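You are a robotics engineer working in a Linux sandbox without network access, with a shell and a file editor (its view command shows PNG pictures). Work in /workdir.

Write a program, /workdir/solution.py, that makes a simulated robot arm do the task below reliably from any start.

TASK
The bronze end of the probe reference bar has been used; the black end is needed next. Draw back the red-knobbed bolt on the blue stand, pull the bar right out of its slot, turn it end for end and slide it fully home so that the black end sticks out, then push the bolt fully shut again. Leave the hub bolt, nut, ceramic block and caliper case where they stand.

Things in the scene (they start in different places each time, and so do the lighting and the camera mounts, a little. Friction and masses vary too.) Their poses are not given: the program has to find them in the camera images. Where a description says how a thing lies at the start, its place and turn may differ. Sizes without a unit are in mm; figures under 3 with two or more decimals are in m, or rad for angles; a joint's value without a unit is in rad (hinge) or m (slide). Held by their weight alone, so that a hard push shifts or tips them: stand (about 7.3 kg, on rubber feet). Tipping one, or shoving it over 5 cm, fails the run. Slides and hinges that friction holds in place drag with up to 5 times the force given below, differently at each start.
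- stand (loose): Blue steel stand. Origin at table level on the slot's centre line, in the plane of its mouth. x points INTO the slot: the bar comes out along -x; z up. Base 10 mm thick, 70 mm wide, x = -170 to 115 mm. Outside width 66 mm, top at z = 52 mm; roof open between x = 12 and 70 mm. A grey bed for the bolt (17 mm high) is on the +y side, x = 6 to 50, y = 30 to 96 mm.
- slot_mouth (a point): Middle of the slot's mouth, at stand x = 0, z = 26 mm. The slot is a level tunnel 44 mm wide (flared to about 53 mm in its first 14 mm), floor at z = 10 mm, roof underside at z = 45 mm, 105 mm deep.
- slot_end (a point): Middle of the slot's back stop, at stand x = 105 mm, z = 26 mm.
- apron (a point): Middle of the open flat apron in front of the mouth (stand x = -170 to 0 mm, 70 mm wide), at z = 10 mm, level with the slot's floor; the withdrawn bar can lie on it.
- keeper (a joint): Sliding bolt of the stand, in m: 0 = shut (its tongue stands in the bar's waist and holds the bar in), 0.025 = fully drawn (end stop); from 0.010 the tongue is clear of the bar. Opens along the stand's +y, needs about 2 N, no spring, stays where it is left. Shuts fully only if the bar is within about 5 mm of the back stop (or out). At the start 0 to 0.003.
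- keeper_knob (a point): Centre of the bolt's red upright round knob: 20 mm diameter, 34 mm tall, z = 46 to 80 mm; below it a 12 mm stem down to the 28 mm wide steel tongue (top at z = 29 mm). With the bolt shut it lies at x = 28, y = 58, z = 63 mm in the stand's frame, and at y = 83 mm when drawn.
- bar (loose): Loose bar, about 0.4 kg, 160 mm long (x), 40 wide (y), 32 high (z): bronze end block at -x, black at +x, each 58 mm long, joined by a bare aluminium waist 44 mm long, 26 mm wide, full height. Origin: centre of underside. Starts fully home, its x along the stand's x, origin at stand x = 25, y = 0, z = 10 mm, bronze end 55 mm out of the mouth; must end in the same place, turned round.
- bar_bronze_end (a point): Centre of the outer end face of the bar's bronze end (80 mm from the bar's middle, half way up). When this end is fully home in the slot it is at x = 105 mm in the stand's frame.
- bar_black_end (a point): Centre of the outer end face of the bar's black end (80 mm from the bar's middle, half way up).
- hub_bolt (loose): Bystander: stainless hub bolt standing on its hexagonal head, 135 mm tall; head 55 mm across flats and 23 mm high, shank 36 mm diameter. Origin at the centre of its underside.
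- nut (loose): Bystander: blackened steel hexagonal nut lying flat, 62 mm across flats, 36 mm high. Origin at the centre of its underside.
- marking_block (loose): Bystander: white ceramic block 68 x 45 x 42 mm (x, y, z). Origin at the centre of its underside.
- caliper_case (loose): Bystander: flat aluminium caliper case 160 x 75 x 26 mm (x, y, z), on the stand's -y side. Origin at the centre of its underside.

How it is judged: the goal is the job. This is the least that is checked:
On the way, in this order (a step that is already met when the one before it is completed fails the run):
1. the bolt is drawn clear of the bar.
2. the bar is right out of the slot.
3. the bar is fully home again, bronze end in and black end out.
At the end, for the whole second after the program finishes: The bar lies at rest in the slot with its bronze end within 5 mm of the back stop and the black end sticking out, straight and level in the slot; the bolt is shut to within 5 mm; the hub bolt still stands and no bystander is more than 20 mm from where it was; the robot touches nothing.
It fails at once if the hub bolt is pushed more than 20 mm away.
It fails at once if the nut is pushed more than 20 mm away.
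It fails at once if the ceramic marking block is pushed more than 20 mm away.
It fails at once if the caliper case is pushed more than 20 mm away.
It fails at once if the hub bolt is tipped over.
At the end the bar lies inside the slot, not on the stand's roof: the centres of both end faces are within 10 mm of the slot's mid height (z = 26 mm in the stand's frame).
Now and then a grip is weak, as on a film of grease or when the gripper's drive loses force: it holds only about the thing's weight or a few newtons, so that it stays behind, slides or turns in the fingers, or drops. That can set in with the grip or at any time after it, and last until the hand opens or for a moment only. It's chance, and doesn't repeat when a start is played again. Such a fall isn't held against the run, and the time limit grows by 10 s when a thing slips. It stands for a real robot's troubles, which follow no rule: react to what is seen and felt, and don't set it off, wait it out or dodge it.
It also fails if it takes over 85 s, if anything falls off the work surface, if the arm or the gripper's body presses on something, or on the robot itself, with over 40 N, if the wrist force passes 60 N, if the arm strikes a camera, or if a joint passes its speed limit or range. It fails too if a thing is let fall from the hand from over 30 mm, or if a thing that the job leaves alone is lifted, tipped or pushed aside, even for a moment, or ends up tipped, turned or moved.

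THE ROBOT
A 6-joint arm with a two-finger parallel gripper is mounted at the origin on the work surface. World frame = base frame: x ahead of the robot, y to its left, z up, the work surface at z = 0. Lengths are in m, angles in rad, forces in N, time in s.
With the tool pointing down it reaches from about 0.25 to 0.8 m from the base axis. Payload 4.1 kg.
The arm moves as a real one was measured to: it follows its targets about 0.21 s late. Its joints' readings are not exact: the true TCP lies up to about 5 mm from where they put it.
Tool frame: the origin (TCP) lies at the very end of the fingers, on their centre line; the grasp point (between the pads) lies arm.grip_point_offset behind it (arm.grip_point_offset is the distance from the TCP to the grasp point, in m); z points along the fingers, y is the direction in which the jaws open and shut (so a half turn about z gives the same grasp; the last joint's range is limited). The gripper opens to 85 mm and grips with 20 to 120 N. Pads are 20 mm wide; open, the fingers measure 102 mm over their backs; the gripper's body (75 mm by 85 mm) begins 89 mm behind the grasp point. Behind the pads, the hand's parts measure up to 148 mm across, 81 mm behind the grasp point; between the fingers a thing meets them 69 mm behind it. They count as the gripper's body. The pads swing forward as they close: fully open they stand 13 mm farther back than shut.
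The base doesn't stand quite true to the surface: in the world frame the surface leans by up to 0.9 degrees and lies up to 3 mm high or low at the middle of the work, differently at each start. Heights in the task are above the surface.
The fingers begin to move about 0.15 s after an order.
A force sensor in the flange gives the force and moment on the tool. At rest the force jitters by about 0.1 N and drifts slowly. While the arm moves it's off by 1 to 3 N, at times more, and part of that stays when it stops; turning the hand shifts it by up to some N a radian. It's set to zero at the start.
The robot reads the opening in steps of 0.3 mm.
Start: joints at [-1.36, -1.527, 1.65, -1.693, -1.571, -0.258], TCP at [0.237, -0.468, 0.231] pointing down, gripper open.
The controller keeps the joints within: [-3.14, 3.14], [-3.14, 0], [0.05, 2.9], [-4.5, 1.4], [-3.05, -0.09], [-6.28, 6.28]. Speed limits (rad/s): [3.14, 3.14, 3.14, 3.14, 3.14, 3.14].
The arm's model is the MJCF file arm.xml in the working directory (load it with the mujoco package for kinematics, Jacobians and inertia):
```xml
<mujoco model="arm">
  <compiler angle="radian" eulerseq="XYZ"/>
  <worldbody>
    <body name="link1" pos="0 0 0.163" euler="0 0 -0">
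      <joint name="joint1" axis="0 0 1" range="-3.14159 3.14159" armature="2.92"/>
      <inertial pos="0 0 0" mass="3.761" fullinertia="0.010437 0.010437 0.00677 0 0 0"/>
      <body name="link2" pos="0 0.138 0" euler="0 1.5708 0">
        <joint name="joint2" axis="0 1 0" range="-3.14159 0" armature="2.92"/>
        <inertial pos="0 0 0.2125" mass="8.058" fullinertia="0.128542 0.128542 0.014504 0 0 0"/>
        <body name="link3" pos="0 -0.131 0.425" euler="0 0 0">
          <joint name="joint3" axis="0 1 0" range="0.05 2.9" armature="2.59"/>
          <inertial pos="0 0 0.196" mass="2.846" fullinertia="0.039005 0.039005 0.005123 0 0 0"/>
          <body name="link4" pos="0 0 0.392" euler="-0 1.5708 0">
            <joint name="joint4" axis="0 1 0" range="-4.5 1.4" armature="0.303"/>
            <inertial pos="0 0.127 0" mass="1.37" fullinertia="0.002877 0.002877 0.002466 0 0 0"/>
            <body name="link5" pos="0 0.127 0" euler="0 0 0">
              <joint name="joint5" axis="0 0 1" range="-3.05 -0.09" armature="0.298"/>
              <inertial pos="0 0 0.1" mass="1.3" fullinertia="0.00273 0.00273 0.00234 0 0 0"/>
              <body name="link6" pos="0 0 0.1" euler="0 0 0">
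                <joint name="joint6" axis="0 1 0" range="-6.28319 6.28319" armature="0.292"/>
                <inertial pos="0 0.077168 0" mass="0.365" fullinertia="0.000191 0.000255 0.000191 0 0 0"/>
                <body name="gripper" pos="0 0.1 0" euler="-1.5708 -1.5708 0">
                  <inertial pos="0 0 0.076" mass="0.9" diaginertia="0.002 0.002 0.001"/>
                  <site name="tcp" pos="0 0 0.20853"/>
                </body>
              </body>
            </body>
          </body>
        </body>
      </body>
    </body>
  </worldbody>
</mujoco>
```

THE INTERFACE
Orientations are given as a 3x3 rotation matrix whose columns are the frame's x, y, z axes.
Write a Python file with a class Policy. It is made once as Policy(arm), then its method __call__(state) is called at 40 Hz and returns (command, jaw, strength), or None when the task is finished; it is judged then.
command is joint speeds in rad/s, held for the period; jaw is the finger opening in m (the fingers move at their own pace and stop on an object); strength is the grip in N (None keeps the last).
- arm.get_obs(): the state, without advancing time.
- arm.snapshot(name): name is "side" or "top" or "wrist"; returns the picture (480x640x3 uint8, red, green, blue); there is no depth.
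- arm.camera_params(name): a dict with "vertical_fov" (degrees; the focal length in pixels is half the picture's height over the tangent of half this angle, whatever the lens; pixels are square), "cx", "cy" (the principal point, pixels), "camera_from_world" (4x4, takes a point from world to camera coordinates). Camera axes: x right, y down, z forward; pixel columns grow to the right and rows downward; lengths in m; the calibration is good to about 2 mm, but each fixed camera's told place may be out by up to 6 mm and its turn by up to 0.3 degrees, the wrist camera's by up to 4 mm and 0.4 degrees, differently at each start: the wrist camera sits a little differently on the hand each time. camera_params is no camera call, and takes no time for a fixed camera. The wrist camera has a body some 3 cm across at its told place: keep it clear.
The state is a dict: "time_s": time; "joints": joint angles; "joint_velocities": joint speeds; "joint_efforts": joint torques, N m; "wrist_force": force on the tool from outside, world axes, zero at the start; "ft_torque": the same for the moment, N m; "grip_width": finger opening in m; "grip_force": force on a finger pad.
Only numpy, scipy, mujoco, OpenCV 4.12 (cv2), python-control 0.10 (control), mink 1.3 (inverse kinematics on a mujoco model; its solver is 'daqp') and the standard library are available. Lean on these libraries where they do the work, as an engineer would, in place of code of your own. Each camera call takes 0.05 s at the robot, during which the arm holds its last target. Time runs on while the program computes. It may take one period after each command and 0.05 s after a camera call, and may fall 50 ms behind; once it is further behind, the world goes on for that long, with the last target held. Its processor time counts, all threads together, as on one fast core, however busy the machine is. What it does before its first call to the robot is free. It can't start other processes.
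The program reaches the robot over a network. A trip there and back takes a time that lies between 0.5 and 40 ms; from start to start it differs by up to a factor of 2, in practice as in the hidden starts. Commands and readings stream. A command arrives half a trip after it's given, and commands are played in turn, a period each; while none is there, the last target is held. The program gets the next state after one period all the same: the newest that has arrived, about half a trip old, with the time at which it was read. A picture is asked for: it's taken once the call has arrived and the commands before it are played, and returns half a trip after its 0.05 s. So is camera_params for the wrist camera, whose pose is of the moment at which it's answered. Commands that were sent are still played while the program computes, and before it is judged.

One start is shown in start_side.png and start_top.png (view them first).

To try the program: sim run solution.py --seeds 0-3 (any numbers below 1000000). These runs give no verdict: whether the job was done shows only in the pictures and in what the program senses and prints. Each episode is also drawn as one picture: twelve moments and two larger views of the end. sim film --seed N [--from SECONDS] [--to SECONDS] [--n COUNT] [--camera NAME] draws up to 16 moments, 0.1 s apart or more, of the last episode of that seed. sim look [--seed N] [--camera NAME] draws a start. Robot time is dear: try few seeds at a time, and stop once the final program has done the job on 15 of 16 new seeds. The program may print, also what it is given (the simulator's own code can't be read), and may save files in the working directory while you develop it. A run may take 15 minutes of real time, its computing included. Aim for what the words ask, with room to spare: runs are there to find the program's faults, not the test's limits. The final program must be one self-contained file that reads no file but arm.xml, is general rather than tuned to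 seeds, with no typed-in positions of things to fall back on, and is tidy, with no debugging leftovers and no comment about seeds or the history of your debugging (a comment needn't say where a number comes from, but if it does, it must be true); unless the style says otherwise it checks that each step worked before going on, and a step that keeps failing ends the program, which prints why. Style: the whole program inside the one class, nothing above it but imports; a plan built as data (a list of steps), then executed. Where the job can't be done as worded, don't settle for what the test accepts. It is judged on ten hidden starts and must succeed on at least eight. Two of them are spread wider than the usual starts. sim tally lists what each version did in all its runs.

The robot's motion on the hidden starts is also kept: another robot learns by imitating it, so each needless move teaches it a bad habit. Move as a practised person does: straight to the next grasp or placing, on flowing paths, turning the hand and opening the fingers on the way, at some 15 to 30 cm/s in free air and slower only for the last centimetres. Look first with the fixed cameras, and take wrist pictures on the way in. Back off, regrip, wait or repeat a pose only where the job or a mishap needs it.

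View /workdir/start_side.png

View /workdir/start_top.png

```bash
cd /workdir; ls -la; sim --help; sim run --help; sim look --help; sim film --help; nproc; python -V
```

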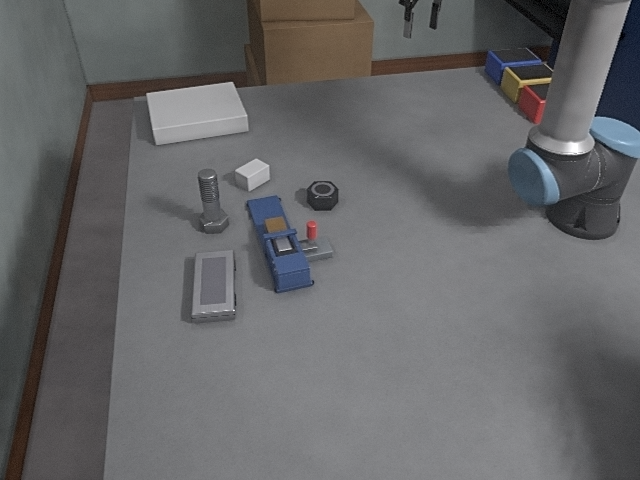

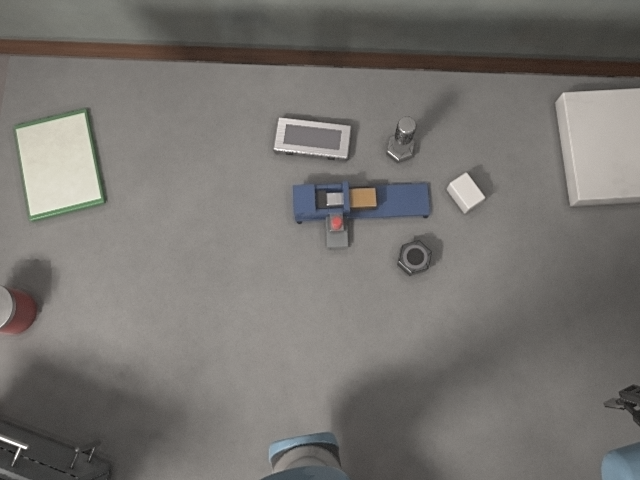

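```text
total 736
drwxr-xr-x  3 agent agent   4096 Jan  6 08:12 .
drwxr-xr-x 23 root  root    4096 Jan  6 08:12 ..
-rw-r--r--  1 agent agent   1909 Jan  1  1970 arm.xml
drwxr-xr-x  2 agent agent   4096 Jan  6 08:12 pics
-rw-r--r--  1 agent agent 383134 Jan  1  1970 start_side.png
-rw-r--r--  1 agent agent 348426 Jan  1  1970 start_top.png
usage: sim [-h] {run,look,film,tally} ...

positional arguments:
  {run,look,film,tally}

options:
  -h, --help            show this help message and exit
usage: sim run [-h] [--seeds SEEDS] [--film] program

positional arguments:
  program

options:
  -h, --help     show this help message and exit
  --seeds SEEDS
  --film
usage: sim look [-h] [--seed SEED] [--camera CAMERA]

options:
  -h, --help       show this help message and exit
  --seed SEED
  --camera CAMERA
usage: sim film [-h] [--seed SEED] [--from START] [--to STOP] [--n N]
                [--camera CAMERA]

options:
  -h, --help       show this help message and exit
  --seed SEED
  --from START
  --to STOP
  --n N
  --camera CAMERA
4
Python 3.13.15
```

```bash
cd /workdir; for s in 0 1 2 3 4 5; do sim look --seed $s --camera top; done; sim look --seed 0 --camera wrist; sim look --seed 0; ls -la pics; sim tally
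```

```text
picture: /workdir/pics/look_1.png
picture: /workdir/pics/look_2.png
picture: /workdir/pics/look_3.png
picture: /workdir/pics/look_4.png
picture: /workdir/pics/look_5.png
picture: /workdir/pics/look_6.png
picture: /workdir/pics/look_7.png
picture: /workdir/pics/look_8.png
total 2860
drwxr-xr-x 2 agent agent   4096 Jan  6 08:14 .
drwxr-xr-x 3 agent agent   4096 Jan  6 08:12 ..
-rw-r--r-- 1 agent agent 345920 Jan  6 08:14 look_1.png
-rw-r--r-- 1 agent agent 352123 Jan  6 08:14 look_2.png
-rw-r--r-- 1 agent agent 350330 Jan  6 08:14 look_3.png
-rw-r--r-- 1 agent agent 343225 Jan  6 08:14 look_4.png
-rw-r--r-- 1 agent agent 350474 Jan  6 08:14 look_5.png
-rw-r--r-- 1 agent agent 352128 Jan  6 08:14 look_6.png
-rw-r--r-- 1 agent agent 431539 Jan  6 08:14 look_7.png
-rw-r--r-- 1 agent agent 382512 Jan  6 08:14 look_8.png
no runs yet
```

```bash
cd /workdir; python -c "
import cv2,numpy as np
I=[cv2.imread(f'pics/look_{i}.png') for i in range(1,9)]
print([i.shape for i in I])
cv2.imwrite('m.png',np.vstack([np.hstack(I[i:i+3]) for i in (0,3)]))
"
```

View /workdir/m.png

View /workdir/pics/look_7.png

```text
[(480, 640, 3), (480, 640, 3), (480, 640, 3), (480, 640, 3), (480, 640, 3), (480, 640, 3), (480, 640, 3), (480, 640, 3)]
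```

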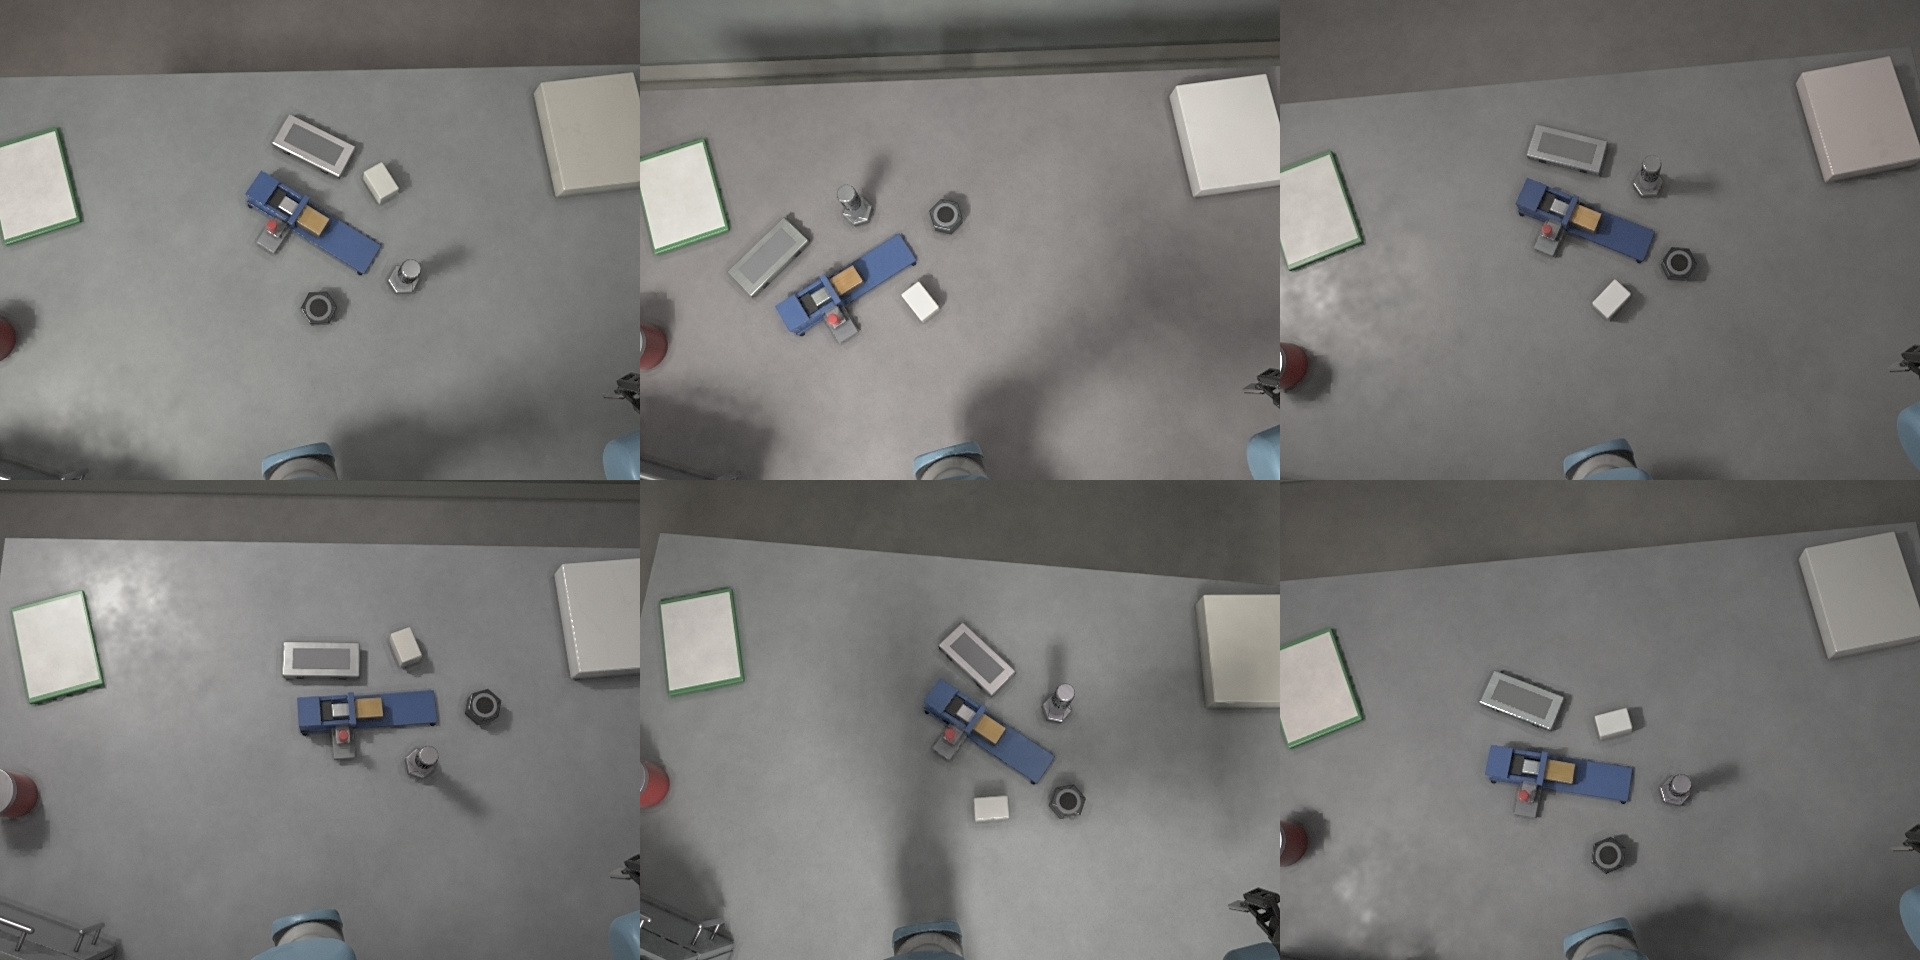

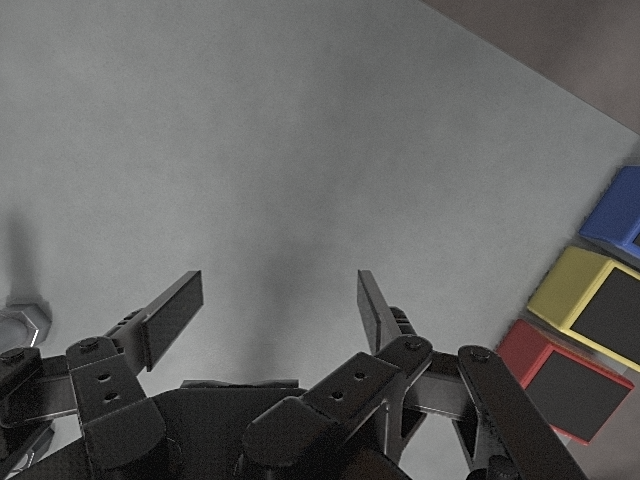

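```bash
cd /workdir; mkdir -p data; cat > probe.py <<'E'
import numpy as np, pickle, os, time
class Policy:
    def __init__(s, arm): s.arm=arm
    def __call__(s, st):
        a=s.arm; d={'st':st,'off':a.grip_point_offset}
        for n in ('top','side','wrist'):
            d[n]=a.snapshot(n); d[n+'_p']=a.camera_params(n)
        k=len(os.listdir('data'))
        pickle.dump(d,open(f'data/probe{k}.pkl','wb'))
        np.set_printoptions(precision=4,suppress=True)
        print(st,a.grip_point_offset,[x for x in dir(a) if x[0]!='_'])
        for n in ('top','side','wrist'): print(n,d[n+'_p'],np.linalg.inv(d[n+'_p']['camera_from_world']))
        print(a.get_obs()['time_s'])
        return None
E
time sim run probe.py --seeds 0-1; ls data pics
```

```text
seed 0: ran (1.47 s)
  peaks (forces smoothed over 0.04 s; joint_speed as a share of its limit): {'wrist_N': 0.02, 'joint_speed': 0.0}
  printed:
    {'time_s': 0.0, 'joints': array([-1.3601, -1.5271,  1.6496, -1.6932, -1.5708, -0.2581]), 'joint_velocities': array([ 0.0008, -0.0005, -0.0013, -0.0002, -0.0011, -0.    ]), 'joint_efforts': array([ -0.1537, -24.4117, -23.0103,  -2.5455,  -0.0032,   0.0054]), 'wrist_force': array([0., 0., 0.]), 'ft_torque': array([-0.    , -0.0006,  0.0003]), 'grip_force': 0.0, 'grip_width': 0.085428} 0.0188 ['IKError', 'camera_params', 'get_obs', 'grip_point_offset', 'snapshot']
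    top {'vertical_fov': 44.25434615867285, 'cx': 331.3119127522305, 'cy': 249.79538875568213, 'camera_from_world': array([[-0.0251, -0.9996, -0.0106, -0.0085],
           [-0.9768,  0.0268, -0.2127,  0.5615],
           [ 0.2129,  0.005 , -0.9771,  1.0921],
           [ 0.    ,  0.    ,  0.    ,  1.    ]])} [[-0.0251 -0.9768  0.2129  0.3158]
     [-0.9996  0.0268  0.005  -0.029 ]
     [-0.0106 -0.2127 -0.9771  1.1864]
     [ 0.      0.      0.      1.    ]]
    side {'vertical_fov': 44.881098608248585, 'cx': 324.8140056152499, 'cy': 220.38275883428327, 'camera_from_world': array([[-0.9793,  0.2014,  0.0189,  0.5518],
           [ 0.1167,  0.6388, -0.7605,  0.0007],
           [-0.1652, -0.7426, -0.6491,  1.2627],
           [ 0.    ,  0.    ,  0.    ,  1.    ]])} [[-0.9793  0.1167 -0.1652  0.7489]
     [ 0.2014  0.6388 -0.7426  0.8261]
     [ 0.0189 -0.7605 -0.6491  0.8096]
     [ 0.      0.      0.      1.    ]]
    wrist {'vertical_fov': 71.51524516314333, 'cx': 318.2661310546957, 'cy': 236.5611375064623, 'camera_from_world': array([[-0.8922, -0.4516, -0.0004, -0.0229],
           [-0.4405,  0.87  ,  0.2213,  0.4833],
           [-0.0996,  0.1976, -0.9752,  0.5398],
           [ 0.    ,  0.    ,  0.    ,  1.    ]])} [[-0.8922 -0.4405 -0.0996  0.2463]
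     [-0.4516  0.87    0.1976 -0.5375]
     [-0.0004  0.2213 -0.9752  0.4194]
     [ 0.      0.      0.      1.    ]]
    0.1667
seed 1: ran (1.46 s)
  peaks (forces smoothed over 0.04 s; joint_speed as a share of its limit): {'wrist_N': 0.03, 'joint_speed': 0.0}
  printed:
    {'time_s': 0.0, 'joints': array([-1.3601, -1.5271,  1.6496, -1.6932, -1.5708, -0.2581]), 'joint_velocities': array([-0.0003,  0.0004, -0.0012, -0.0006,  0.0018,  0.0011]), 'joint_efforts': array([  0.2964, -24.6881, -22.9762,  -2.5329,   0.035 ,   0.0123]), 'wrist_force': array([0., 0., 0.]), 'ft_torque': array([0.0066, 0.0044, 0.0025]), 'grip_force': 0.0, 'grip_width': 0.085428} 0.0188 ['IKError', 'camera_params', 'get_obs', 'grip_point_offset', 'snapshot']
    top {'vertical_fov': 44.25434615867285, 'cx': 331.3119127522305, 'cy': 249.79538875568213, 'camera_from_world': array([[-0.0397, -0.9992, -0.0083,  0.015 ],
           [-0.9772,  0.0406, -0.2085,  0.5579],
           [ 0.2087, -0.0001, -0.978 ,  1.1159],
           [ 0.    ,  0.    ,  0.    ,  1.    ]])} [[-0.0397 -0.9772  0.2087  0.3129]
     [-0.9992  0.0406 -0.0001 -0.0075]
     [-0.0083 -0.2085 -0.978   1.2078]
     [ 0.      0.      0.      1.    ]]
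    side {'vertical_fov': 44.881098608248585, 'cx': 324.8140056152499, 'cy': 220.38275883428327, 'camera_from_world': array([[-0.9725,  0.2329, -0.0048,  0.544 ],
           [ 0.154 ,  0.6272, -0.7635, -0.0293],
           [-0.1748, -0.7432, -0.6458,  1.2865],
           [ 0.    ,  0.    ,  0.    ,  1.    ]])} [[-0.9725  0.154  -0.1748  0.7584]
     [ 0.2329  0.6272 -0.7432  0.8478]
     [-0.0048 -0.7635 -0.6458  0.8111]
     [ 0.      0.      0.      1.    ]]
    wrist {'vertical_fov': 71.51524516314333, 'cx': 318.2661310546957, 'cy': 236.5611375064623, 'camera_from_world': array([[-0.8922, -0.4516, -0.0004, -0.0229],
           [-0.4405,  0.87  ,  0.2213,  0.4833],
           [-0.0996,  0.1976, -0.9752,  0.5398],
           [ 0.    ,  0.    ,  0.    ,  1.    ]])} [[-0.8922 -0.4405 -0.0996  0.2463]
     [-0.4516  0.87    0.1976 -0.5375]
     [-0.0004  0.2213 -0.9752  0.4194]
     [ 0.      0.      0.      1.    ]]
    0.1583
2 run
data:
probe0.pkl
probe1.pkl

pics:
look_1.png
look_2.png
look_3.png
look_4.png
look_5.png
look_6.png
look_7.png
look_8.png

real	0m2.971s
user	0m0.034s
sys	0m0.009s
```

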